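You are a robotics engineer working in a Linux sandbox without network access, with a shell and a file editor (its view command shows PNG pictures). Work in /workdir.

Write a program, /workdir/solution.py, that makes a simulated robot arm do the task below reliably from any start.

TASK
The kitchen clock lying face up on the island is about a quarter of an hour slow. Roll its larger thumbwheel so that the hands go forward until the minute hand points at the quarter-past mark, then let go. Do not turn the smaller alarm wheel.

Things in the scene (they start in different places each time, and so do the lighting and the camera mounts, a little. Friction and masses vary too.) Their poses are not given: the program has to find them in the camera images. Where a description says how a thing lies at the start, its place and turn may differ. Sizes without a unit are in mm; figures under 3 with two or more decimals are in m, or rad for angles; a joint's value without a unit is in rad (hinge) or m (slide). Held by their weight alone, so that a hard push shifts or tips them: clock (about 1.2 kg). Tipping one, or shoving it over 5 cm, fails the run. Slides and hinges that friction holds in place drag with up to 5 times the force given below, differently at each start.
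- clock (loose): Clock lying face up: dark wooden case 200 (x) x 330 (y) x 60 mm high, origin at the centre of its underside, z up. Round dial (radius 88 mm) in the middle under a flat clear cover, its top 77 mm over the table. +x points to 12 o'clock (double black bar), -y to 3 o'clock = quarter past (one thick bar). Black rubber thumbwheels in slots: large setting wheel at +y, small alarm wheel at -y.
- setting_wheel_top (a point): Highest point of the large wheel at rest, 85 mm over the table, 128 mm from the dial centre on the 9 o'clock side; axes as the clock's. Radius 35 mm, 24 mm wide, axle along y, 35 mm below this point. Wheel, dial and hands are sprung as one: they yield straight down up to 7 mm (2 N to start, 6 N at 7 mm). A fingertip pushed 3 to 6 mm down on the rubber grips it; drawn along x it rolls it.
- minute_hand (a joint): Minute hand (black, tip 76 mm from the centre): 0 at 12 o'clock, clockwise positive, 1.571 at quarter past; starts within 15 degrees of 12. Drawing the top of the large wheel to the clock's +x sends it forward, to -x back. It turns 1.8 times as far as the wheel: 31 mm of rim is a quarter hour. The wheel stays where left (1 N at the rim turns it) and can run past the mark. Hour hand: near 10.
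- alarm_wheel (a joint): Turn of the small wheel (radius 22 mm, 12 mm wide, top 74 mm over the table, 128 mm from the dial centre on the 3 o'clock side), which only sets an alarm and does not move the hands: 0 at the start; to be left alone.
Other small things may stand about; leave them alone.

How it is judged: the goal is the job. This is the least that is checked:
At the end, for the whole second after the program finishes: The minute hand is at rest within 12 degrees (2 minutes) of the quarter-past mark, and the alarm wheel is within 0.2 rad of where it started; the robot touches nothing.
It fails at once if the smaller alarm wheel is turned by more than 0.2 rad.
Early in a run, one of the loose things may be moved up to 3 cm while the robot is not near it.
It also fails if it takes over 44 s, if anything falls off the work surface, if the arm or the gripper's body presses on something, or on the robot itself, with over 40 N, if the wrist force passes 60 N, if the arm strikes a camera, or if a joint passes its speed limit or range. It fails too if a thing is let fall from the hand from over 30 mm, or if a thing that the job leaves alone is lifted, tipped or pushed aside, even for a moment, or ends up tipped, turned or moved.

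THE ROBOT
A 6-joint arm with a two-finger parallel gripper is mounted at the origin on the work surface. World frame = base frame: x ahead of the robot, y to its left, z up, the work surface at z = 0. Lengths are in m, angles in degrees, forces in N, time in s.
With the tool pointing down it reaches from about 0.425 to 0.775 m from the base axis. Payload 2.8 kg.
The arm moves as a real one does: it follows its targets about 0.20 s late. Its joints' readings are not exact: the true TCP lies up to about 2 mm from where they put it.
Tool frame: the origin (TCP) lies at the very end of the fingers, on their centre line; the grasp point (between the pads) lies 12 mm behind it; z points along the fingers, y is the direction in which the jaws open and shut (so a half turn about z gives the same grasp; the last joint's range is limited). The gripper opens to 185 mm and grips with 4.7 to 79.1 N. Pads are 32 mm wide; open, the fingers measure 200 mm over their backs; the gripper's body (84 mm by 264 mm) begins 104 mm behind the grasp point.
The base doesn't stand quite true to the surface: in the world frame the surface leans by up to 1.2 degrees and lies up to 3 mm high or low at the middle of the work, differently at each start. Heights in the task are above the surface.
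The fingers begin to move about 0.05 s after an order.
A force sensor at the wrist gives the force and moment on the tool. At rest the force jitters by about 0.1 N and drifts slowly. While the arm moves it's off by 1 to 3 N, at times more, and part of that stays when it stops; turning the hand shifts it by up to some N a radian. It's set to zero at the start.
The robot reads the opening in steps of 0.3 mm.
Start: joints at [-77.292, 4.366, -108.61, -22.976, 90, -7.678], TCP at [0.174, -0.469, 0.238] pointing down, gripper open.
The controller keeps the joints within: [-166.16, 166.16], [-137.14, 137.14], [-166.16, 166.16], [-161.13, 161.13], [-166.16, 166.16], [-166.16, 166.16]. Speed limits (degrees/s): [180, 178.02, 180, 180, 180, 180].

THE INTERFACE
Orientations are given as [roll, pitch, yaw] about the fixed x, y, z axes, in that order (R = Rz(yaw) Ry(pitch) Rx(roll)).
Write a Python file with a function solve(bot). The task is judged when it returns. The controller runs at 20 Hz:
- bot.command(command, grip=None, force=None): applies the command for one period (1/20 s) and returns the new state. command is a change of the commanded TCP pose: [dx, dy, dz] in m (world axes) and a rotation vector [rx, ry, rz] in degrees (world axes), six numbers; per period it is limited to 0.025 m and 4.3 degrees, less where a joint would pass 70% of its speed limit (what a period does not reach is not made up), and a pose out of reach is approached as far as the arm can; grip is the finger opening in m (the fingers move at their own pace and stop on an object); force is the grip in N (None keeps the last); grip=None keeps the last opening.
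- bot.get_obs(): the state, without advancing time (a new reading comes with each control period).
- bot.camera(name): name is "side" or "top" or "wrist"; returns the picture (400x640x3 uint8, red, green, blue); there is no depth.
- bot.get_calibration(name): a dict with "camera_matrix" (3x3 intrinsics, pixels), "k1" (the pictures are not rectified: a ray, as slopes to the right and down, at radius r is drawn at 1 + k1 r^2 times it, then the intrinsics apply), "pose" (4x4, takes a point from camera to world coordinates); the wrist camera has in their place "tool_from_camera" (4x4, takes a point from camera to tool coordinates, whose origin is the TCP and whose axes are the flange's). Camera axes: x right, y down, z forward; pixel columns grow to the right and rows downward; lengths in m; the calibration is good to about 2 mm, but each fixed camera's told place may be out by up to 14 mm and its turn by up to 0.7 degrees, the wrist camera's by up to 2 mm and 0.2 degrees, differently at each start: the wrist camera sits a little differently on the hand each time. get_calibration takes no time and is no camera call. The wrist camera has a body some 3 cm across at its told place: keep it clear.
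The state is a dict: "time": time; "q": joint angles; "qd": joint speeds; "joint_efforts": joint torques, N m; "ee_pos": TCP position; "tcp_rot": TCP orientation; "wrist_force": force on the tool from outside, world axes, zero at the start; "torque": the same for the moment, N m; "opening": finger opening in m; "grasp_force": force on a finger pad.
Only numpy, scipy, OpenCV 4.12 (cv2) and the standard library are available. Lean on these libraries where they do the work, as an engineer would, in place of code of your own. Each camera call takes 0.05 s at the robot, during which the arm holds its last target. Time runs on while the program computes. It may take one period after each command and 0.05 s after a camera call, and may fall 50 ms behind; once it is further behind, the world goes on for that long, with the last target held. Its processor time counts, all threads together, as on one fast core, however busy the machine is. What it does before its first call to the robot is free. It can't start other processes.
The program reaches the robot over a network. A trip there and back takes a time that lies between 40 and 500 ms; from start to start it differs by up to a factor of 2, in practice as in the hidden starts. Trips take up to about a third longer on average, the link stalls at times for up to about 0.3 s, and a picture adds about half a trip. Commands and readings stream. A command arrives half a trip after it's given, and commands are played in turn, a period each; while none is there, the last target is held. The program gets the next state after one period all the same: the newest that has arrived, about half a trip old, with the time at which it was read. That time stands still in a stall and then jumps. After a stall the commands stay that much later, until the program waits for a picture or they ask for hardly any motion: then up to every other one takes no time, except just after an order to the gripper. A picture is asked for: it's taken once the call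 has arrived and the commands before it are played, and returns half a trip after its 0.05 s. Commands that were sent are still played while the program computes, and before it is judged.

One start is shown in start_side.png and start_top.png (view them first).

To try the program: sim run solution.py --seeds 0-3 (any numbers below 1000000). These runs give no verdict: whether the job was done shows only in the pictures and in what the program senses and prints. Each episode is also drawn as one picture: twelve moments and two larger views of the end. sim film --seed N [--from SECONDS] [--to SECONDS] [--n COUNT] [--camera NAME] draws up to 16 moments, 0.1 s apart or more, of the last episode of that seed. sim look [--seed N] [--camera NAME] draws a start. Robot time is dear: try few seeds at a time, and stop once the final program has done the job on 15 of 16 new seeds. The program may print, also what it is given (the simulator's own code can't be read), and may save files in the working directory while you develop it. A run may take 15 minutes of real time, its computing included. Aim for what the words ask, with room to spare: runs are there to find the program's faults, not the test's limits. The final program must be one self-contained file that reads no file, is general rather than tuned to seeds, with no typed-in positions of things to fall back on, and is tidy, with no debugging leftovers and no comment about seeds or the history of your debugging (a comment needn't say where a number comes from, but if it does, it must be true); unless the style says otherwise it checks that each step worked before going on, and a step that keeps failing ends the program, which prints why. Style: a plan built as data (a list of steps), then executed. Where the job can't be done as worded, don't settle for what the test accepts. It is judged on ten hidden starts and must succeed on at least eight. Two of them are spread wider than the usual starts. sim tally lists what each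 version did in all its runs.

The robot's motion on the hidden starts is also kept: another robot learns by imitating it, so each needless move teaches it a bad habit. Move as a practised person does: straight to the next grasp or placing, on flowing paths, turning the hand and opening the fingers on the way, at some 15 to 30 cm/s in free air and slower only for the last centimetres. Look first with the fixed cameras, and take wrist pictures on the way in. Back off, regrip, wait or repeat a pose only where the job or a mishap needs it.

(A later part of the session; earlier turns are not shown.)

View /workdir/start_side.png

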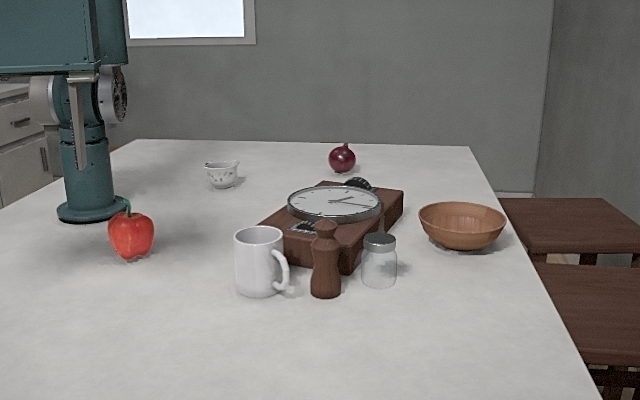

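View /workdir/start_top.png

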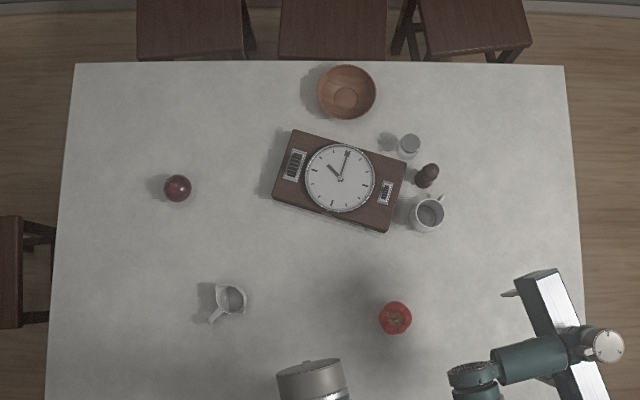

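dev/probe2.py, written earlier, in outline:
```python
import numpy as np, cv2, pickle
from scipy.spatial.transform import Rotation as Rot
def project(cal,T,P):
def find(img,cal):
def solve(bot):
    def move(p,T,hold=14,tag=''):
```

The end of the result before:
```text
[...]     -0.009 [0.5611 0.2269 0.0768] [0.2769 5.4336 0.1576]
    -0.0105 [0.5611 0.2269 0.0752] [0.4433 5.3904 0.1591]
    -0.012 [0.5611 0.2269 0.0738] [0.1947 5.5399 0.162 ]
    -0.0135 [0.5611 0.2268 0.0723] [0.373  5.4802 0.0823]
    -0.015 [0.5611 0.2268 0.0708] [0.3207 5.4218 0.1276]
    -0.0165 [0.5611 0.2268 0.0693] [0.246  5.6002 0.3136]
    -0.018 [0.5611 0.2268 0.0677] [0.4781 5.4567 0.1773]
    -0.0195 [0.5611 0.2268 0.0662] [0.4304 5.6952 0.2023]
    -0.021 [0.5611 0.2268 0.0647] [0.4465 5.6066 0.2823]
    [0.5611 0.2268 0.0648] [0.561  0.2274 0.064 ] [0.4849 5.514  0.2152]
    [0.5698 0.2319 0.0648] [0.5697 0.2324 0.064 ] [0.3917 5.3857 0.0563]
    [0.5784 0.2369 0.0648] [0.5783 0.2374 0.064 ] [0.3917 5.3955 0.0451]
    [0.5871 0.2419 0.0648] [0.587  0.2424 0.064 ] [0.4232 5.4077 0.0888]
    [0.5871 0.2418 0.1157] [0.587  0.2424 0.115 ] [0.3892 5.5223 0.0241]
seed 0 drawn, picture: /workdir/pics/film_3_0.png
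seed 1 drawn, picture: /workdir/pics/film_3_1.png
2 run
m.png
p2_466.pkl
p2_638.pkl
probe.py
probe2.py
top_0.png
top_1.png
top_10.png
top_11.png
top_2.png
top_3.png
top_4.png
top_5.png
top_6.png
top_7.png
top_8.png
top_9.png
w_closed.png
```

```bash
cd /workdir; python3 -c "
import cv2,numpy as np,pickle
A=pickle.load(open('dev/p2_466.pkl','rb'));B=pickle.load(open('dev/p2_638.pkl','rb'))
ims=[p[0][...,::-1] for p in A['pics']]+[p[0][...,::-1] for p in B['pics'][:4]]
cv2.imwrite('dev/m.png',np.vstack([np.hstack(ims[i:i+3]) for i in range(0,12,3)]))
np.set_printoptions(precision=4,suppress=True)
for t,s in A['log']:
    if t=='stroke': print(round(s['time'],2),s['ee_pos'],s['wrist_force'],s['tcp_rot'])
"
```

View /workdir/dev/m.png

```text
15.96 [0.487  0.0867 0.0829] [-3.6255 -0.8041  5.0198] [179.9894  -0.1213 -16.0004]
16.01 [0.487  0.0867 0.0828] [-3.5923 -0.7004  5.0648] [179.9861  -0.1197 -15.9979]
16.06 [0.487  0.0867 0.0829] [-3.4842 -0.7686  4.981 ] [179.9883  -0.1229 -15.9998]
16.11 [0.487  0.0867 0.0828] [-3.6237 -0.7644  4.9915] [179.9847  -0.1156 -15.9964]
16.16 [0.487  0.0867 0.0827] [-3.5235 -0.5065  5.1297] [179.9837  -0.1098 -15.9977]
16.21 [0.4869 0.0867 0.0826] [-3.5013 -0.4607  5.2037] [179.9786  -0.0906 -15.9965]
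16.26 [0.4868 0.0867 0.0823] [-3.2845  0.1382  5.5187] [179.9706  -0.0547 -15.9975]
16.31 [0.4866 0.0868 0.0818] [-3.4343 -0.2237  5.8289] [179.9636   0.0021 -15.9987]
16.36 [0.4869 0.0868 0.0815] [-5.9147 -0.7044 10.8511] [179.9609   0.021  -15.9995]
16.41 [0.4878 0.0867 0.0816] [-6.9691 -4.9657  7.8585] [179.9578  -0.03   -16.0035]
16.46 [0.4887 0.0868 0.0815] [-6.7223 -4.1396  8.556 ] [179.964   -0.0392 -16.002 ]
16.51 [0.4898 0.0868 0.0816] [-6.5255 -4.2353  8.7933] [179.9658  -0.051  -16.0037]
16.56 [0.4908 0.0868 0.0816] [-6.7275 -4.5362  8.3095] [179.9669  -0.0519 -15.9654]
16.61 [0.4917 0.0866 0.0816] [-6.531  -4.616   8.3181] [179.9666  -0.0542 -15.956 ]
16.66 [0.4925 0.0864 0.0816] [-6.6674 -4.6433  8.5161] [179.9667  -0.0563 -15.9545]
16.71 [0.4931 0.0862 0.0816] [-6.5775 -4.4905  8.4821] [179.9663  -0.0563 -15.9541]
16.76 [0.4935 0.0862 0.0816] [-6.6724 -4.5489  8.4508] [179.9722  -0.0621 -15.9514]
16.81 [0.4937 0.0861 0.0816] [-6.7208 -4.5771  8.4336] [179.9661  -0.0573 -15.9498]
16.86 [0.4939 0.086  0.0816] [-6.546  -4.7684  8.4874] [179.9669  -0.0601 -15.9519]
16.91 [0.4939 0.086  0.0815] [-6.4476 -4.7967  8.4841] [179.964   -0.0504 -15.9485]
16.96 [0.494  0.086  0.0816] [-6.6214 -4.8182  8.4016] [179.965   -0.0531 -15.948 ]
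17.01 [0.494  0.086  0.0816] [-6.504 -4.85   8.415] [179.9646  -0.0554 -15.9501]
17.06 [0.4941 0.086  0.0816] [-6.57   -4.7333  8.4947] [179.9673  -0.0572 -15.9475]
17.11 [0.4941 0.086  0.0816] [-6.624  -4.7479  8.538 ] [179.9659  -0.0545 -15.9502]
17.16 [0.4941 0.086  0.0816] [-6.6667 -4.8144  8.4757] [179.9664  -0.0569 -15.9493]
17.21 [0.4941 0.086  0.0816] [-6.5167 -4.7857  8.3403] [179.9668  -0.0553 -15.9481]
17.44 [0.4941 0.086  0.0816] [-6.6385 -4.837   8.3735] [179.9659  -0.0569 -15.9476]
17.49 [0.4941 0.086  0.0816] [-6.623  -4.8582  8.4123] [179.9654  -0.0552 -15.9481]
17.54 [0.4941 0.086  0.0816] [-6.5671 -4.8325  8.5845] [179.9659  -0.0557 -15.9479]
17.59 [0.4941 0.086  0.0816] [-6.6379 -4.6708  8.2521] [179.9661  -0.0559 -15.9499]
17.64 [0.4942 0.0859 0.0816] [-6.6765 -4.8308  7.8807] [179.967   -0.0588 -15.9464]
17.69 [0.4944 0.0859 0.0816] [-6.9422 -4.6019  8.6927] [179.965   -0.0489 -15.9451]
17.74 [0.4948 0.0857 0.0816] [-7.1264 -4.7731  8.5444] [179.9634  -0.0492 -15.943 ]
17.79 [0.4955 0.0856 0.0816] [-6.95   -4.8037  8.6453] [179.9626  -0.0482 -15.9411]
17.84 [0.4962 0.0853 0.0815] [-6.8339 -4.5791  8.7   ] [179.9612  -0.0443 -15.94  ]
17.89 [0.4972 0.0851 0.0815] [-6.7461 -4.4163  8.6176] [179.9603  -0.0448 -15.9415]
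17.94 [0.4982 0.0848 0.0815] [-6.8453 -4.7635  8.9328] [179.9628  -0.0474 -15.9419]
17.99 [0.4993 0.0845 0.0816] [-6.9633 -4.7514  8.7786] [179.9631  -0.0485 -15.9414]
18.04 [0.5004 0.0842 0.0816] [-6.7234 -4.9948  8.8463] [179.9618  -0.0507 -15.9441]
18.09 [0.5013 0.0839 0.0815] [-6.9667 -5.1141  8.9224] [179.9646  -0.0502 -15.9446]
18.14 [0.5021 0.0837 0.0815] [-6.8893 -5.1579  8.8207] [179.962   -0.0531 -15.9473]
18.19 [0.5027 0.0835 0.0816] [-6.8861 -5.3527  8.6228] [179.9649  -0.0577 -15.9504]
18.24 [0.5031 0.0834 0.0815] [-6.8795 -5.3001  8.4744] [179.965   -0.0554 -15.9483]
18.29 [0.5034 0.0833 0.0816] [-6.5857 -5.0896  8.7158] [179.9647  -0.0565 -15.9505]
18.34 [0.5035 0.0833 0.0816] [-6.6851 -5.2469  8.6693] [179.9654  -0.056  -15.9483]
18.39 [0.5036 0.0832 0.0816] [-6.7118 -5.2356  8.7483] [179.9637  -0.0553 -15.9485]
18.44 [0.5036 0.0832 0.0815] [-6.6934 -5.1247  8.6501] [179.9633  -0.0529 -15.9472]
18.49 [0.5037 0.0832 0.0815] [-6.7083 -5.1642  8.7376] [179.9638  -0.0506 -15.9467]
18.54 [0.5037 0.0832 0.0816] [-6.7038 -5.1724  8.7216] [179.9636  -0.0548 -15.9466]
18.59 [0.5037 0.0832 0.0816] [-6.7891 -5.1558  8.8208] [179.9651  -0.0528 -15.9455]
18.64 [0.5037 0.0832 0.0815] [-6.8889 -5.2621  8.8197] [179.9646  -0.0519 -15.9476]
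18.69 [0.5037 0.0832 0.0815] [-6.8138 -5.2174  8.6795] [179.9619  -0.0535 -15.9469]
18.93 [0.5037 0.0832 0.0816] [-6.8193 -5.192   8.6932] [179.965   -0.0533 -15.9494]
18.98 [0.5037 0.0832 0.0816] [-6.8798 -5.26    8.6392] [179.9655  -0.054  -15.945 ]
19.02 [0.5037 0.0832 0.0816] [-6.7193 -5.258   8.5858] [179.9642  -0.0552 -15.9461]
19.07 [0.5037 0.0832 0.0815] [-6.7968 -5.4383  8.5539] [179.9631  -0.0528 -15.9463]
19.12 [0.5039 0.0832 0.0816] [-6.7075 -4.5858  8.3561] [179.9693  -0.061  -15.9461]
19.18 [0.504  0.0832 0.0815] [-7.0022 -4.7286  8.9856] [179.9662  -0.0477 -15.9449]
19.23 [0.5044 0.0831 0.0815] [-6.9591 -4.7411  9.09  ] [179.9641  -0.0458 -15.9238]
19.27 [0.5051 0.0829 0.0816] [-7.0394 -4.5661  8.6464] [179.9647  -0.0484 -15.9323]
19.32 [0.5059 0.0827 0.0815] [-6.8952 -4.6551  8.523 ] [179.9623  -0.0462 -15.9316]
19.38 [0.5068 0.0824 0.0815] [-7.0878 -4.7726  8.4066] [179.9624  -0.047  -15.9327]
19.43 [0.5079 0.0821 0.0815] [-6.7929 -4.5954  8.6648] [179.9619  -0.0452 -15.9338]
19.48 [0.509  0.0818 0.0815] [-6.9397 -4.7969  8.6569] [179.9639  -0.0493 -15.9326]
19.52 [0.51   0.0815 0.0815] [-6.5945 -4.9497  8.8162] [179.9634  -0.048  -15.9351]
19.57 [0.511  0.0813 0.0815] [-6.3151 -4.671   8.6648] [179.9684  -0.053  -15.9368]
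19.62 [0.5118 0.081  0.0815] [-6.2704 -4.4049  8.348 ] [179.9648  -0.0485 -15.9406]
19.68 [0.5123 0.0808 0.0815] [-6.3146 -4.5412  8.0576] [179.9648  -0.0498 -15.9405]
19.73 [0.5127 0.0807 0.0815] [-6.2701 -4.5216  8.1816] [179.9646  -0.0471 -15.9417]
19.77 [0.513  0.0806 0.0814] [-6.2281 -4.503   8.0427] [179.9618  -0.0448 -15.9381]
19.82 [0.5131 0.0806 0.0814] [-6.2575 -4.5218  7.9316] [179.9635  -0.0414 -15.9364]
19.88 [0.5132 0.0806 0.0814] [-6.2946 -4.5838  7.8992] [179.9626  -0.0422 -15.9388]
19.93 [0.5132 0.0806 0.0814] [-6.092  -4.5375  7.9279] [179.9632  -0.0406 -15.9371]
19.98 [0.5132 0.0806 0.0814] [-6.156  -4.6162  7.8379] [179.9621  -0.0391 -15.9365]
20.02 [0.5133 0.0806 0.0815] [-6.2294 -4.4539  7.9637] [179.9636  -0.0426 -15.9373]
20.07 [0.5133 0.0806 0.0814] [-6.133  -4.4697  7.8981] [179.9605  -0.0396 -15.9367]
20.12 [0.5133 0.0806 0.0815] [-6.2444 -4.4846  7.8822] [179.9598  -0.0417 -15.9357]
20.18 [0.5133 0.0806 0.0814] [-5.962  -4.4807  7.9927] [179.9644  -0.0374 -15.9349]
```

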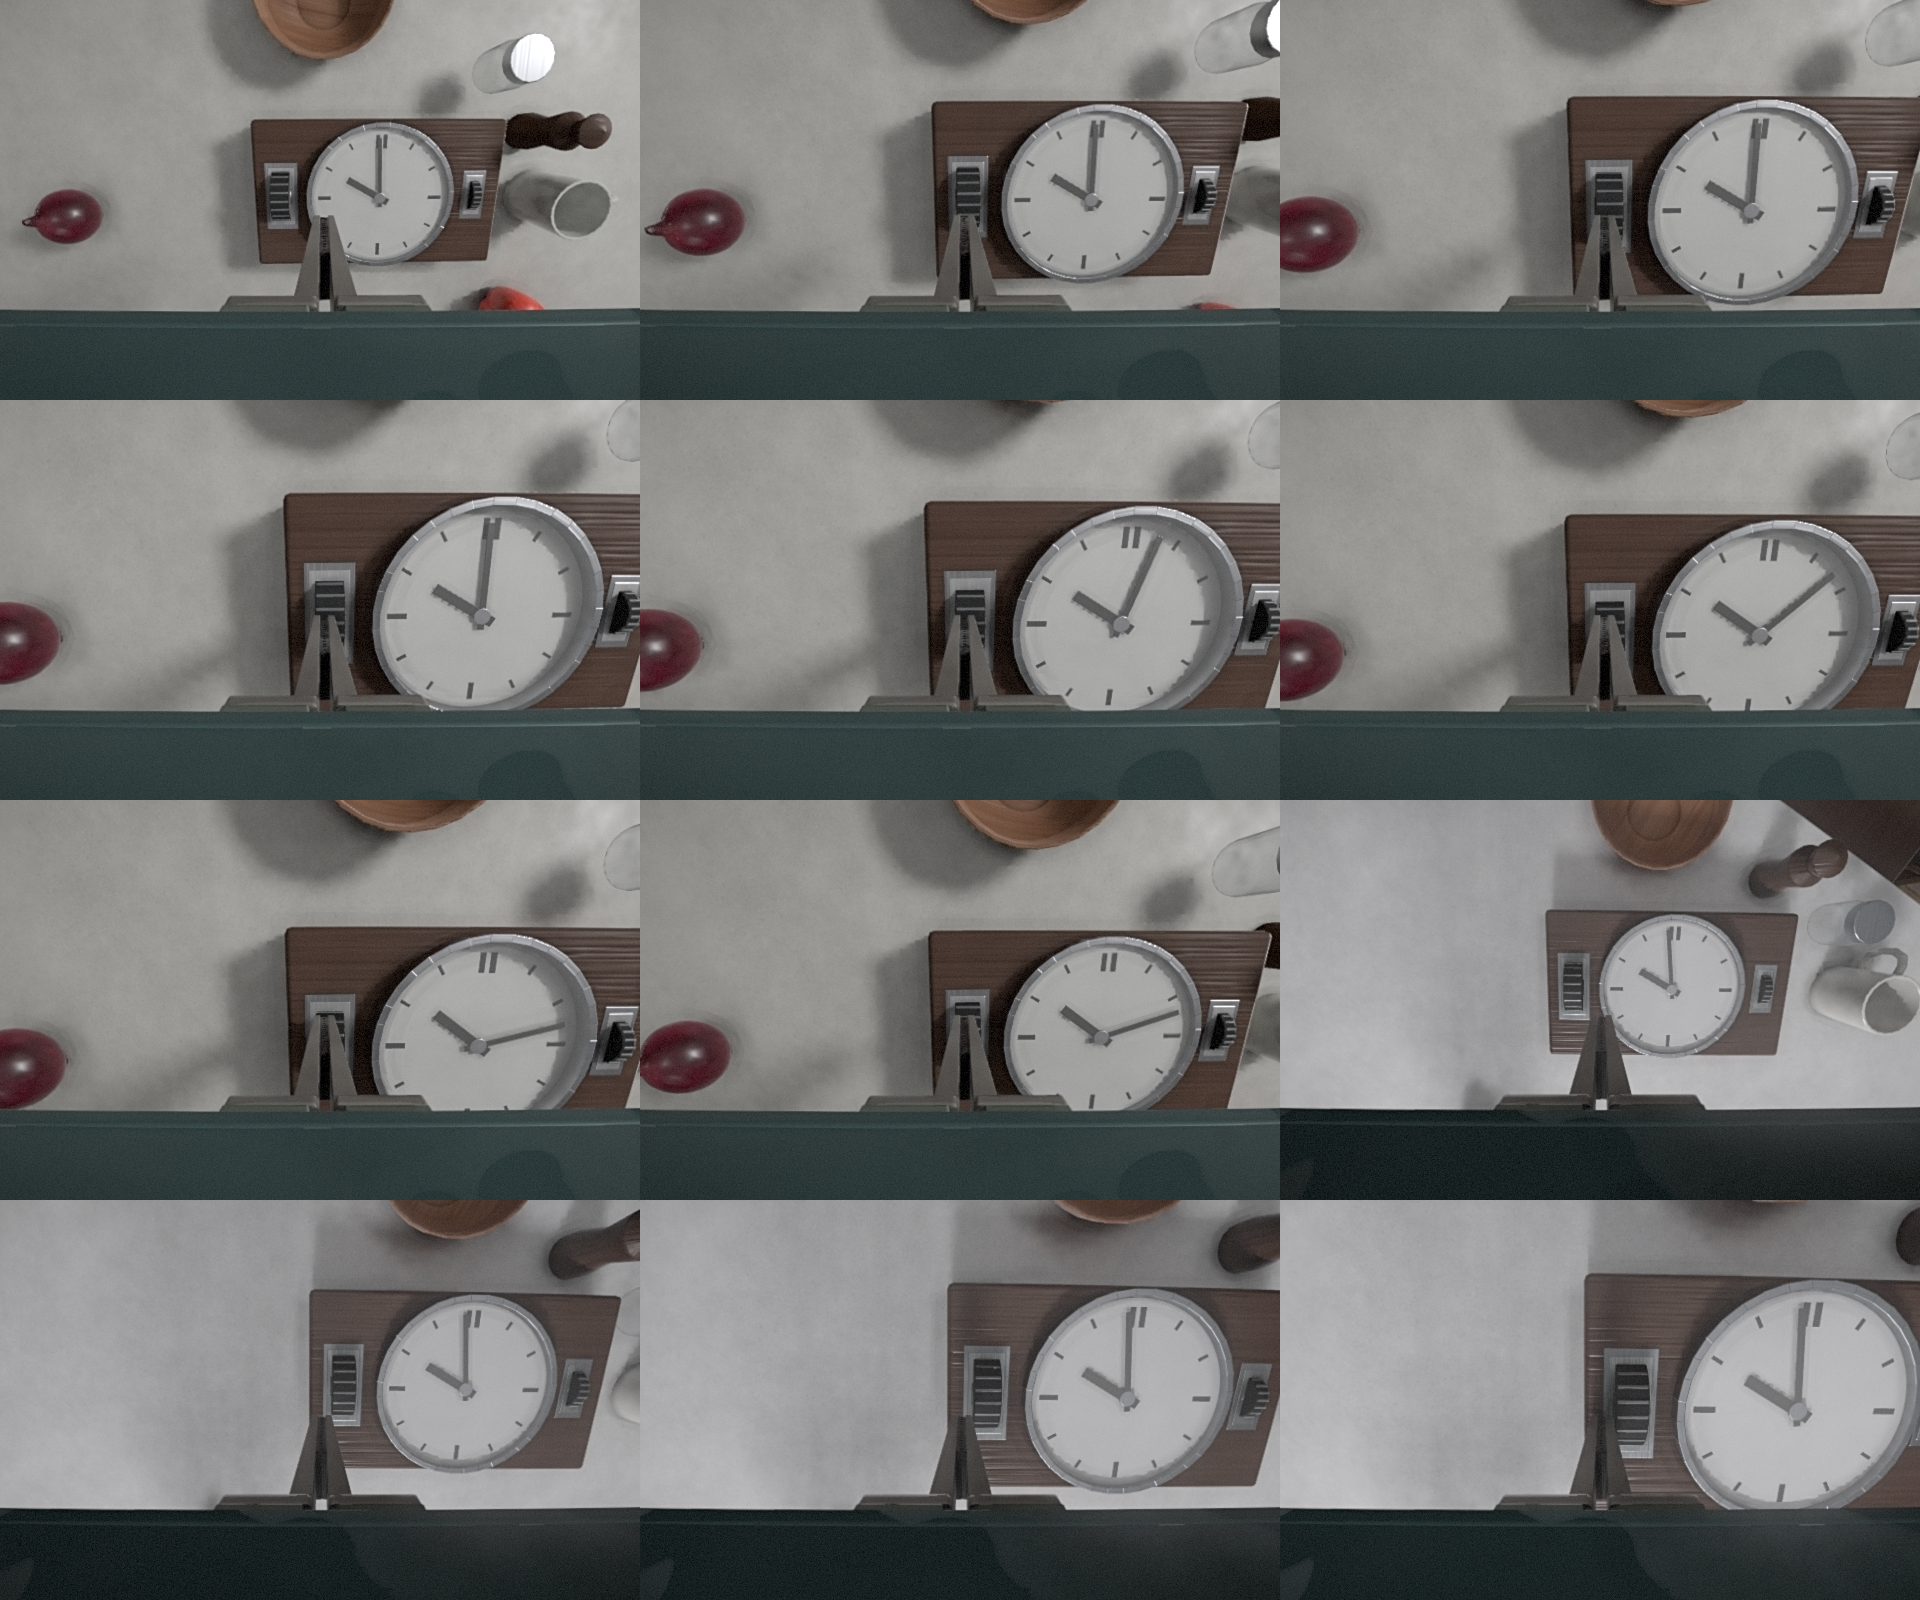

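```bash
cd /workdir; cat > dev/geo.py <<'E'
import cv2,numpy as np,pickle,sys
sys.path.insert(0,'dev')
from probe2 import project,Rot
np.set_printoptions(precision=4,suppress=True)
def camT(cal,s):
    T=np.eye(4);T[:3,:3]=Rot.from_euler('xyz',s['tcp_rot'],degrees=True).as_matrix();T[:3,3]=s['ee_pos'];return T@cal['tool_from_camera']
out=[]
for f,c,yaw,z in(('466',(.466,-.04),-.279,.075),('638',(.648,.104),.5236,.072)):
    D=pickle.load(open(f'dev/p2_{f}.pkl','rb'));cal=D['cal']['wrist']
    row=[]
    for im,s in [D['pics'][i] for i in(0,2,7)]:
        a=np.arange(-300,301)*.0004;U,V=np.meshgrid(-a,-a,indexing='ij')
        P=np.dstack([c[0]+U*np.cos(yaw)-V*np.sin(yaw),c[1]+U*np.sin(yaw)+V*np.cos(yaw),U*0+z])
        row.append(cv2.remap(im[...,::-1].copy(),project(cal,camT(cal,s),P).astype('f4'),None,cv2.INTER_CUBIC))
    out.append(np.hstack(row))
cv2.imwrite('dev/m.png',np.vstack(out))
E
python3 dev/geo.py
```

View /workdir/dev/m.png

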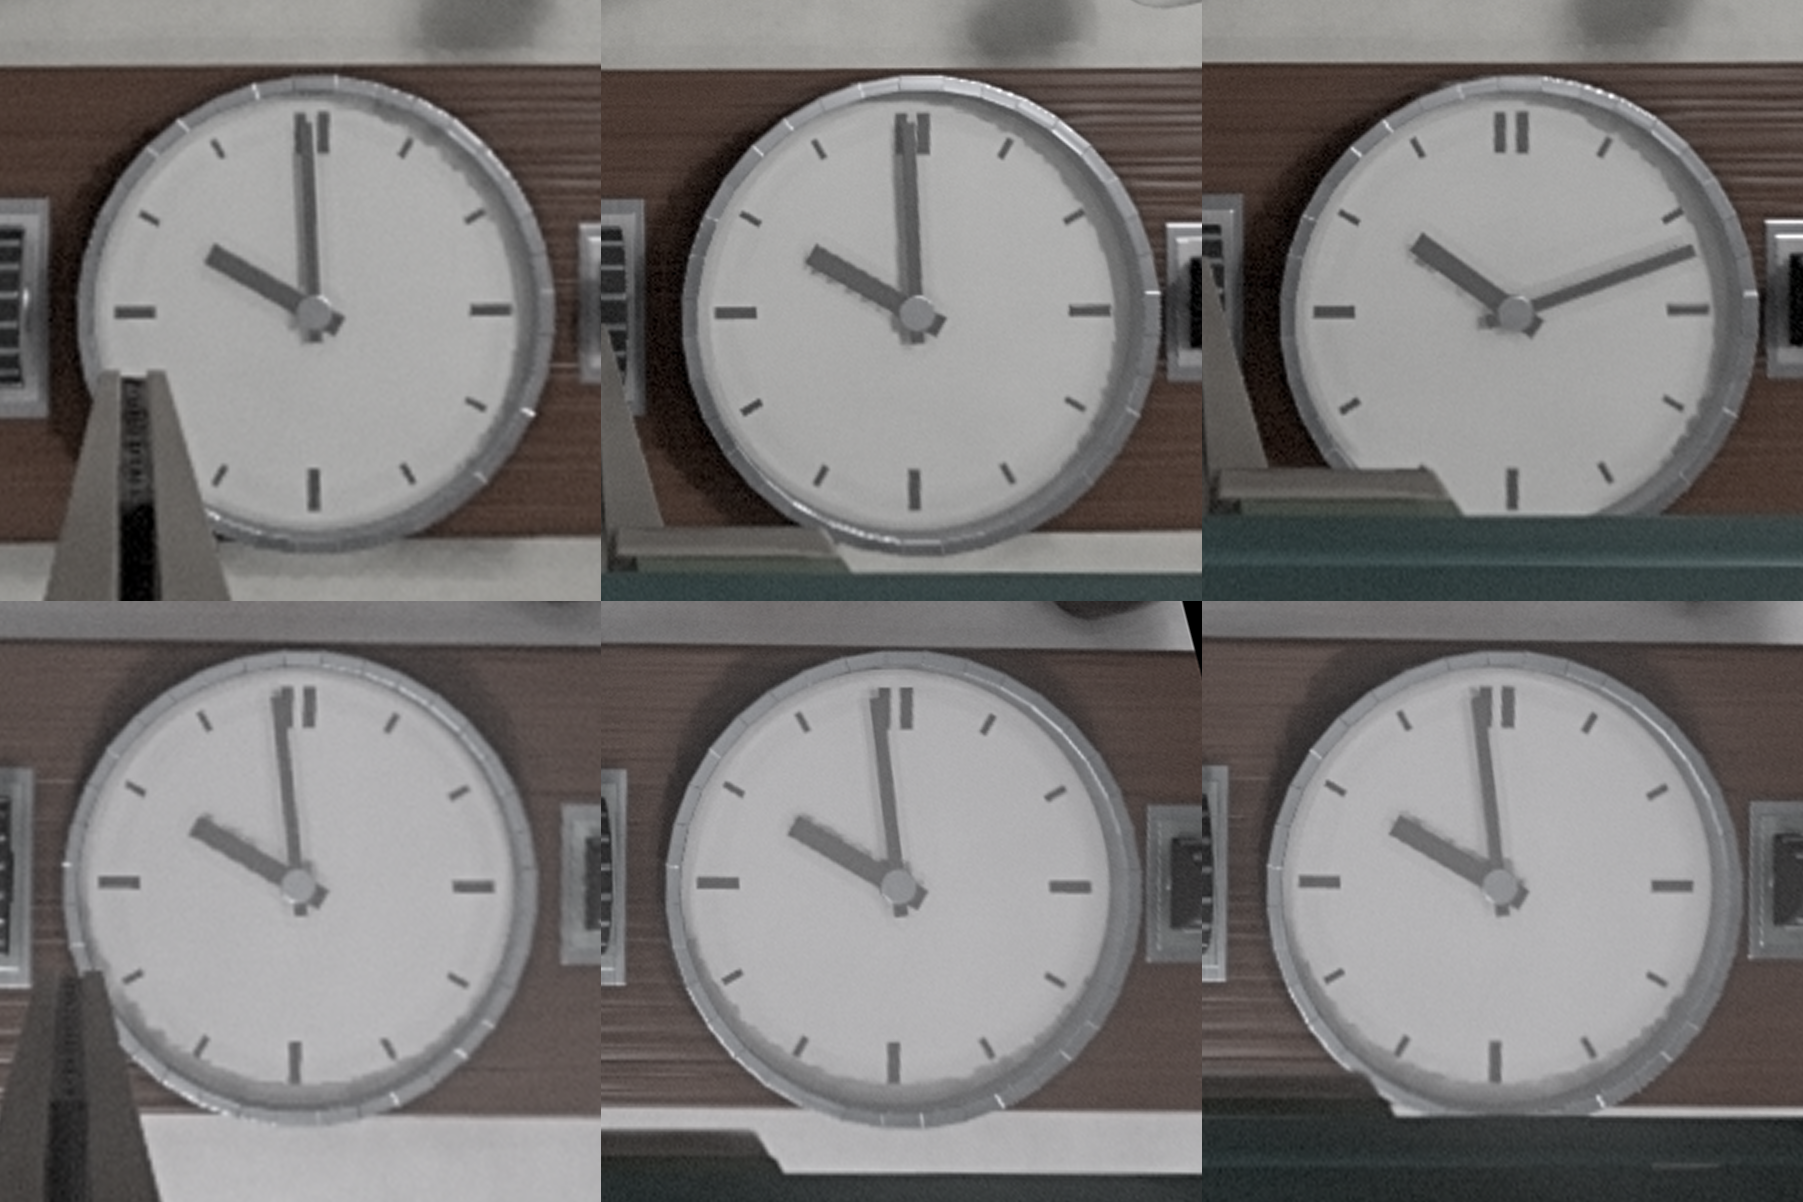

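```bash
cd /workdir; python3 -c "
import cv2,numpy as np,pickle
A=pickle.load(open('dev/p2_466.pkl','rb'));B=pickle.load(open('dev/p2_638.pkl','rb'))
np.set_printoptions(precision=4,suppress=True,linewidth=200)
for D in (B,A):
  L=[s for t,s in D['log'] if t=='stroke']
  for s in L[:30:1]: print(round(s['time'],2),s['ee_pos'],s['wrist_force'].round(1),(s['q']-L[0]['q']).round(2))
  print()
for t,s in A['log'][:80:2]: print(round(s['time'],2),s['ee_pos'],s['wrist_force'].round(1))
print()
for t,s in A['log'][-28:]: print(round(s['time'],2),s['ee_pos'],s['wrist_force'].round(1))
print()
for t,s in A['log'][112:146]: print(round(s['time'],2),s['ee_pos'],s['wrist_force'].round(1))
"
```

```text
23.88 [0.5611 0.2268 0.0647] [0.5 5.7 0.2] [0. 0. 0. 0. 0. 0.]
23.93 [0.5611 0.2268 0.0648] [0.4 5.6 0.1] [ 0. -0.  0. -0.  0.  0.]
23.98 [0.5611 0.2268 0.0648] [0.4 5.7 0.1] [-0. -0.  0. -0.  0.  0.]
24.03 [0.5611 0.2268 0.0648] [0.6 5.6 0.2] [-0. -0. -0. -0. -0.  0.]
24.08 [0.5611 0.2268 0.0648] [0.5 5.7 0.1] [-0. -0.  0. -0. -0.  0.]
24.13 [0.561  0.2268 0.0646] [0.3 5.7 0.4] [ 0.    0.01 -0.   -0.   -0.    0.  ]
24.18 [0.5609 0.2268 0.0642] [0.3 5.7 0.6] [-0.    0.06 -0.   -0.   -0.    0.02]
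24.23 [0.5607 0.2267 0.0635] [-0.1  5.5 -0.3] [0.   0.13 0.01 0.   0.   0.04]
24.28 [0.5614 0.227  0.0633] [0.3 5.3 0.1] [0.01 0.22 0.13 0.   0.   0.06]
24.33 [0.5625 0.2276 0.0635] [0.3 5.  0.1] [ 0.04  0.32  0.39  0.13 -0.    0.08]
24.38 [0.5638 0.2284 0.0639] [ 0.3  5.5 -0.1] [0.07 0.43 0.7  0.3  0.   0.1 ]
24.43 [0.5651 0.2291 0.0642] [0.4 5.4 0.1] [ 0.1   0.55  1.03  0.48 -0.    0.13]
24.48 [0.5663 0.2297 0.0644] [0.8 5.7 0.1] [ 0.13  0.66  1.33  0.65 -0.    0.15]
24.53 [0.5673 0.2303 0.0645] [ 0.5  5.7 -0.1] [ 0.16  0.77  1.6   0.8  -0.    0.17]
24.58 [0.5682 0.2308 0.0646] [ 0.5  5.7 -0. ] [0.19 0.86 1.82 0.93 0.   0.19]
24.63 [0.5688 0.2312 0.0646] [ 0.5  5.7 -0.1] [ 0.2   0.93  1.98  1.03 -0.    0.2 ]
24.68 [0.5692 0.2314 0.0646] [0.5 5.7 0.2] [ 0.21  0.98  2.1   1.1  -0.    0.21]
24.73 [0.5694 0.2316 0.0647] [0.6 5.8 0.1] [ 0.22  1.    2.17  1.15 -0.    0.22]
24.78 [0.5695 0.2317 0.0647] [ 0.4  5.8 -0. ] [ 0.23  1.01  2.21  1.18 -0.    0.23]
24.83 [0.5696 0.2317 0.0647] [0.3 5.6 0.1] [ 0.23  1.02  2.24  1.2  -0.    0.23]
24.88 [0.5697 0.2318 0.0647] [0.3 5.4 0.2] [0.23 1.03 2.25 1.22 0.   0.23]
24.93 [0.5697 0.2318 0.0648] [0.4 5.6 0.1] [0.23 1.03 2.26 1.23 0.01 0.23]
24.98 [0.5697 0.2319 0.0648] [ 0.4  5.6 -0. ] [0.23 1.03 2.27 1.24 0.03 0.23]
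25.03 [0.5697 0.2319 0.0648] [0.4 5.6 0.1] [0.23 1.03 2.28 1.24 0.02 0.23]
25.08 [0.5697 0.2319 0.0648] [0.6 5.6 0.1] [0.23 1.03 2.28 1.24 0.02 0.23]
25.13 [0.5697 0.2319 0.0648] [0.3 5.7 0.1] [0.23 1.03 2.29 1.25 0.03 0.23]
25.4 [0.5698 0.2319 0.0648] [0.4 5.6 0.2] [0.23 1.03 2.29 1.25 0.02 0.23]
25.45 [0.5698 0.2319 0.0648] [0.5 5.5 0.1] [0.23 1.04 2.3  1.25 0.02 0.23]
25.5 [0.5698 0.2319 0.0648] [0.4 5.5 0. ] [0.23 1.04 2.3  1.25 0.03 0.23]
25.55 [0.5698 0.2319 0.0647] [ 0.4  5.5 -0.1] [0.23 1.04 2.3  1.25 0.02 0.23]

15.96 [0.487  0.0867 0.0829] [-3.6 -0.8  5. ] [0. 0. 0. 0. 0. 0.]
16.01 [0.487  0.0867 0.0828] [-3.6 -0.7  5.1] [ 0.  0. -0. -0. -0. -0.]
16.06 [0.487  0.0867 0.0829] [-3.5 -0.8  5. ] [ 0.  0.  0. -0. -0.  0.]
16.11 [0.487  0.0867 0.0828] [-3.6 -0.8  5. ] [ 0.    0.01 -0.    0.   -0.   -0.  ]
16.16 [0.487  0.0867 0.0827] [-3.5 -0.5  5.1] [ 0.    0.01  0.    0.   -0.   -0.  ]
16.21 [0.4869 0.0867 0.0826] [-3.5 -0.5  5.2] [ 0.    0.03  0.   -0.   -0.   -0.  ]
16.26 [0.4868 0.0867 0.0823] [-3.3  0.1  5.5] [ 0.    0.07 -0.   -0.    0.   -0.  ]
16.31 [0.4866 0.0868 0.0818] [-3.4 -0.2  5.8] [ 0.    0.13  0.   -0.    0.01  0.  ]
16.36 [0.4869 0.0868 0.0815] [-5.9 -0.7 10.9] [ 0.    0.19  0.05 -0.    0.02  0.  ]
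16.41 [0.4878 0.0867 0.0816] [-7.  -5.   7.9] [-0.    0.27  0.18  0.   -0.    0.  ]
16.46 [0.4887 0.0868 0.0815] [-6.7 -4.1  8.6] [-0.    0.38  0.35  0.05  0.   -0.  ]
16.51 [0.4898 0.0868 0.0816] [-6.5 -4.2  8.8] [-0.    0.48  0.54  0.14 -0.    0.  ]
16.56 [0.4908 0.0868 0.0816] [-6.7 -4.5  8.3] [-0.01  0.58  0.74  0.23  0.   -0.04]
16.61 [0.4917 0.0866 0.0816] [-6.5 -4.6  8.3] [-0.03  0.67  0.92  0.32 -0.   -0.08]
16.66 [0.4925 0.0864 0.0816] [-6.7 -4.6  8.5] [-0.06  0.75  1.07  0.39 -0.   -0.11]
16.71 [0.4931 0.0862 0.0816] [-6.6 -4.5  8.5] [-0.08  0.81  1.18  0.44 -0.   -0.13]
16.76 [0.4935 0.0862 0.0816] [-6.7 -4.5  8.5] [-0.09  0.85  1.26  0.47  0.   -0.14]
16.81 [0.4937 0.0861 0.0816] [-6.7 -4.6  8.4] [-0.1   0.87  1.3   0.5  -0.   -0.15]
16.86 [0.4939 0.086  0.0816] [-6.5 -4.8  8.5] [-0.11  0.88  1.33  0.51 -0.   -0.16]
16.91 [0.4939 0.086  0.0815] [-6.4 -4.8  8.5] [-0.11  0.89  1.34  0.53 -0.   -0.16]
16.96 [0.494  0.086  0.0816] [-6.6 -4.8  8.4] [-0.11  0.89  1.35  0.53 -0.   -0.17]
17.01 [0.494  0.086  0.0816] [-6.5 -4.8  8.4] [-0.11  0.9   1.36  0.53 -0.   -0.17]
17.06 [0.4941 0.086  0.0816] [-6.6 -4.7  8.5] [-0.12  0.9   1.36  0.53 -0.   -0.17]
17.11 [0.4941 0.086  0.0816] [-6.6 -4.7  8.5] [-0.12  0.9   1.36  0.54 -0.   -0.17]
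17.16 [0.4941 0.086  0.0816] [-6.7 -4.8  8.5] [-0.12  0.9   1.37  0.54 -0.   -0.17]
17.21 [0.4941 0.086  0.0816] [-6.5 -4.8  8.3] [-0.12  0.9   1.37  0.54 -0.   -0.17]
17.44 [0.4941 0.086  0.0816] [-6.6 -4.8  8.4] [-0.12  0.9   1.37  0.54 -0.   -0.17]
17.49 [0.4941 0.086  0.0816] [-6.6 -4.9  8.4] [-0.12  0.9   1.37  0.54 -0.   -0.17]
17.54 [0.4941 0.086  0.0816] [-6.6 -4.8  8.6] [-0.12  0.9   1.37  0.54 -0.   -0.17]
17.59 [0.4941 0.086  0.0816] [-6.6 -4.7  8.3] [-0.12  0.9   1.37  0.54 -0.   -0.17]

0.19 [ 0.1741 -0.4682  0.2377] [ 0.1  0.  -0. ]
0.29 [ 0.1741 -0.4682  0.2377] [ 0.1 -0.1 -0.1]
0.39 [ 0.1741 -0.4682  0.2377] [ 0.  0. -0.]
0.49 [ 0.1745 -0.4678  0.2379] [-0.3 -0.5  0.1]
0.59 [ 0.1766 -0.464   0.2376] [-1.  -0.2 -0.4]
0.69 [ 0.1806 -0.4576  0.2374] [-1.  -0.1 -0.1]
0.79 [ 0.1862 -0.4492  0.2373] [-0.8  0.  -0.4]
0.89 [ 0.1931 -0.4387  0.2371] [-0.8 -0.7 -0.6]
0.99 [ 0.2011 -0.4262  0.2366] [-0.8  0.  -0.3]
1.09 [ 0.2103 -0.4118  0.236 ] [-1.  -0.1  0. ]
1.19 [ 0.2205 -0.3958  0.2353] [-0.8 -0.3 -0.1]
1.29 [ 0.2316 -0.3784  0.2346] [-1.9 -0.5 -0.1]
1.39 [ 0.2434 -0.3596  0.2337] [-1.4  0.5 -0.3]
1.49 [ 0.2561 -0.3397  0.2329] [-1.2  0.4  0.1]
1.59 [ 0.2693 -0.319   0.232 ] [-2.   0.6  0.4]
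1.69 [ 0.2831 -0.2974  0.2311] [-1.9 -0.4 -0.5]
1.79 [ 0.297  -0.2751  0.23  ] [-2.9  0.3 -0.5]
1.89 [ 0.3112 -0.2522  0.2288] [-1.4  0.   0.2]
1.99 [ 0.3256 -0.2294  0.2277] [-2.4  0.3  0.1]
2.09 [ 0.34   -0.2064  0.2269] [-2.5 -0.1 -0.5]
2.19 [ 0.3543 -0.1836  0.2272] [-3.4 -0.2  0.3]
2.29 [ 0.3673 -0.1602  0.225 ] [-2.5  0.1  0.6]
2.39 [ 0.3796 -0.1374  0.2221] [-3.8 -0.8 -0.9]
2.49 [ 0.3929 -0.1161  0.2212] [-4.3 -0.4 -0.5]
2.59 [ 0.4058 -0.0956  0.2204] [-4.4 -0.6  0. ]
2.69 [ 0.4179 -0.0761  0.2196] [-4.2 -0.5 -0.3]
2.79 [ 0.4293 -0.0578  0.2187] [-3.6 -0.4 -0.7]
2.89 [ 0.4398 -0.0408  0.218 ] [-4.1 -1.5  0.3]
2.99 [ 0.4494 -0.0253  0.2173] [-4.3 -1.7  0. ]
3.09 [ 0.4578 -0.0116  0.2167] [-4.1  0.2  0.2]
3.19 [0.4656 0.     0.2163] [-4.6 -1.3  0.1]
3.29 [0.473  0.0093 0.2164] [-4.2 -1.  -0.2]
3.39 [0.4784 0.0165 0.216 ] [-4.7 -1.1  0.1]
3.49 [0.4818 0.0211 0.2157] [-4.5 -0.6 -0.3]
3.59 [0.4835 0.0235 0.2157] [-4.7 -0.9 -0.2]
3.69 [0.4842 0.0244 0.2157] [-4.7 -1.3 -0.2]
3.79 [0.4846 0.0247 0.2159] [-4.7 -1.4 -0.1]
3.89 [0.4847 0.0248 0.2159] [-4.8 -1.3 -0.2]
3.99 [0.4848 0.0247 0.2159] [-4.8 -1.1 -0.1]
4.28 [0.4848 0.0249 0.2158] [-4.8 -1.3 -0.2]

20.12 [0.5133 0.0806 0.0815] [-6.2 -4.5  7.9]
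20.18 [0.5133 0.0806 0.0814] [-6.  -4.5  8. ]
20.41 [0.5133 0.0806 0.0814] [-6.2 -4.3  7.9]
20.46 [0.5133 0.0806 0.0814] [-6.1 -4.5  7.9]
20.51 [0.5133 0.0806 0.0814] [-6.1 -4.4  7.8]
20.56 [0.5133 0.0806 0.0814] [-5.7 -4.5  8.1]
20.61 [0.5132 0.0806 0.0814] [-4.6 -4.4  8.9]
20.66 [0.5131 0.0806 0.0813] [-3.8 -4.1  9.1]
20.71 [0.5126 0.0806 0.0816] [-3.6 -2.1  4.3]
20.76 [0.512  0.0807 0.0828] [-3.6 -0.2  3.5]
20.81 [0.5117 0.0807 0.0852] [-3.9  0.   2.7]
20.86 [0.5118 0.0807 0.0887] [-4.8 -0.6  1.4]
20.91 [0.5121 0.0805 0.0928] [-4.8 -1.3 -0.8]
20.96 [0.5129 0.0801 0.0974] [-4.6 -1.5  0.1]
21.01 [0.5139 0.0798 0.1022] [-5.1 -1.1  0.1]
21.06 [0.5147 0.0795 0.1065] [-4.7 -1.7  0.4]
21.11 [0.5153 0.0792 0.1099] [-4.  -1.2  0.9]
21.16 [0.5157 0.079  0.1124] [-4.4 -1.3  0.7]
21.21 [0.5158 0.0788 0.1138] [-4.6 -1.4  0.7]
21.26 [0.5157 0.0787 0.1145] [-4.4 -1.3  0.3]
21.31 [0.5156 0.0786 0.1148] [-4.9 -1.1 -0.1]
21.36 [0.5155 0.0785 0.1149] [-4.7 -1.1  0.2]
21.41 [0.5155 0.0785 0.115 ] [-4.9 -0.9  0.2]
21.46 [0.5155 0.0784 0.1151] [-4.7 -0.9 -0.1]
21.51 [0.5155 0.0784 0.1152] [-4.8 -1.  -0.1]
21.56 [0.5156 0.0784 0.1153] [-4.7 -1.  -0.1]
21.61 [0.5156 0.0785 0.1154] [-4.7 -1.  -0.2]
21.66 [0.5157 0.0785 0.1155] [-4.7 -1.  -0.2]

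6.17 [0.487  0.0866 0.1459] [-4.7 -1.3 -0. ]
6.22 [0.487  0.0866 0.1458] [-4.7 -1.3 -0.2]
6.28 [0.487  0.0867 0.1458] [-4.6 -1.3  0. ]
6.33 [0.487  0.0867 0.1458] [-4.7 -1.4  0.2]
6.38 [0.487  0.0866 0.1457] [-4.5 -1.2 -0. ]
6.42 [0.4872 0.0867 0.1454] [-4.8 -1.3  0. ]
6.47 [0.4873 0.0867 0.1448] [-4.8 -1.1  0.5]
6.53 [0.4873 0.0867 0.1437] [-4.9 -1.6  0.2]
6.58 [0.4873 0.0867 0.1422] [-5.  -1.4  0.2]
6.62 [0.4872 0.0867 0.1403] [-5.  -1.3  0.4]
6.67 [0.4871 0.0867 0.1381] [-4.7 -1.3  0.4]
6.72 [0.4871 0.0867 0.1356] [-4.4 -1.4  0.4]
6.78 [0.487  0.0867 0.1329] [-4.8 -1.5  0. ]
6.83 [0.487  0.0867 0.1301] [-4.3 -1.4  0.2]
6.88 [0.487  0.0867 0.1272] [-4.5 -1.4  0.5]
6.92 [0.4869 0.0867 0.1243] [-5.1 -1.1  0.4]
6.97 [0.4869 0.0867 0.1214] [-4.7 -1.2  0.2]
7.03 [0.4869 0.0867 0.1186] [-4.6 -1.5 -0.1]
7.08 [0.4868 0.0867 0.116 ] [-4.7 -1.2  0.2]
7.12 [0.4868 0.0867 0.1135] [-4.9 -1.1  0.3]
7.17 [0.4868 0.0867 0.1114] [-4.9 -1.  -0. ]
7.22 [0.4867 0.0867 0.1096] [-4.6 -1.1 -0.2]
7.28 [0.4867 0.0867 0.1081] [-4.6 -1.3 -0.5]
7.33 [0.4867 0.0867 0.1071] [-4.5 -1.3 -0.2]
7.38 [0.4868 0.0867 0.1066] [-4.5 -1.3 -0.2]
7.42 [0.4869 0.0867 0.1063] [-4.8 -1.3 -0.2]
7.47 [0.487  0.0867 0.1062] [-4.6 -1.3 -0.1]
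7.53 [0.4871 0.0867 0.1062] [-4.6 -1.3 -0. ]
7.58 [0.4871 0.0867 0.1061] [-4.6 -1.2  0. ]
7.62 [0.4871 0.0867 0.1061] [-4.6 -1.2 -0.2]
7.67 [0.4871 0.0867 0.1061] [-4.6 -1.3  0. ]
7.72 [0.4871 0.0867 0.106 ] [-4.7 -1.3 -0. ]
7.78 [0.4871 0.0867 0.106 ] [-4.6 -1.2 -0. ]
7.83 [0.487  0.0867 0.1059] [-4.5 -1.2 -0.1]
```

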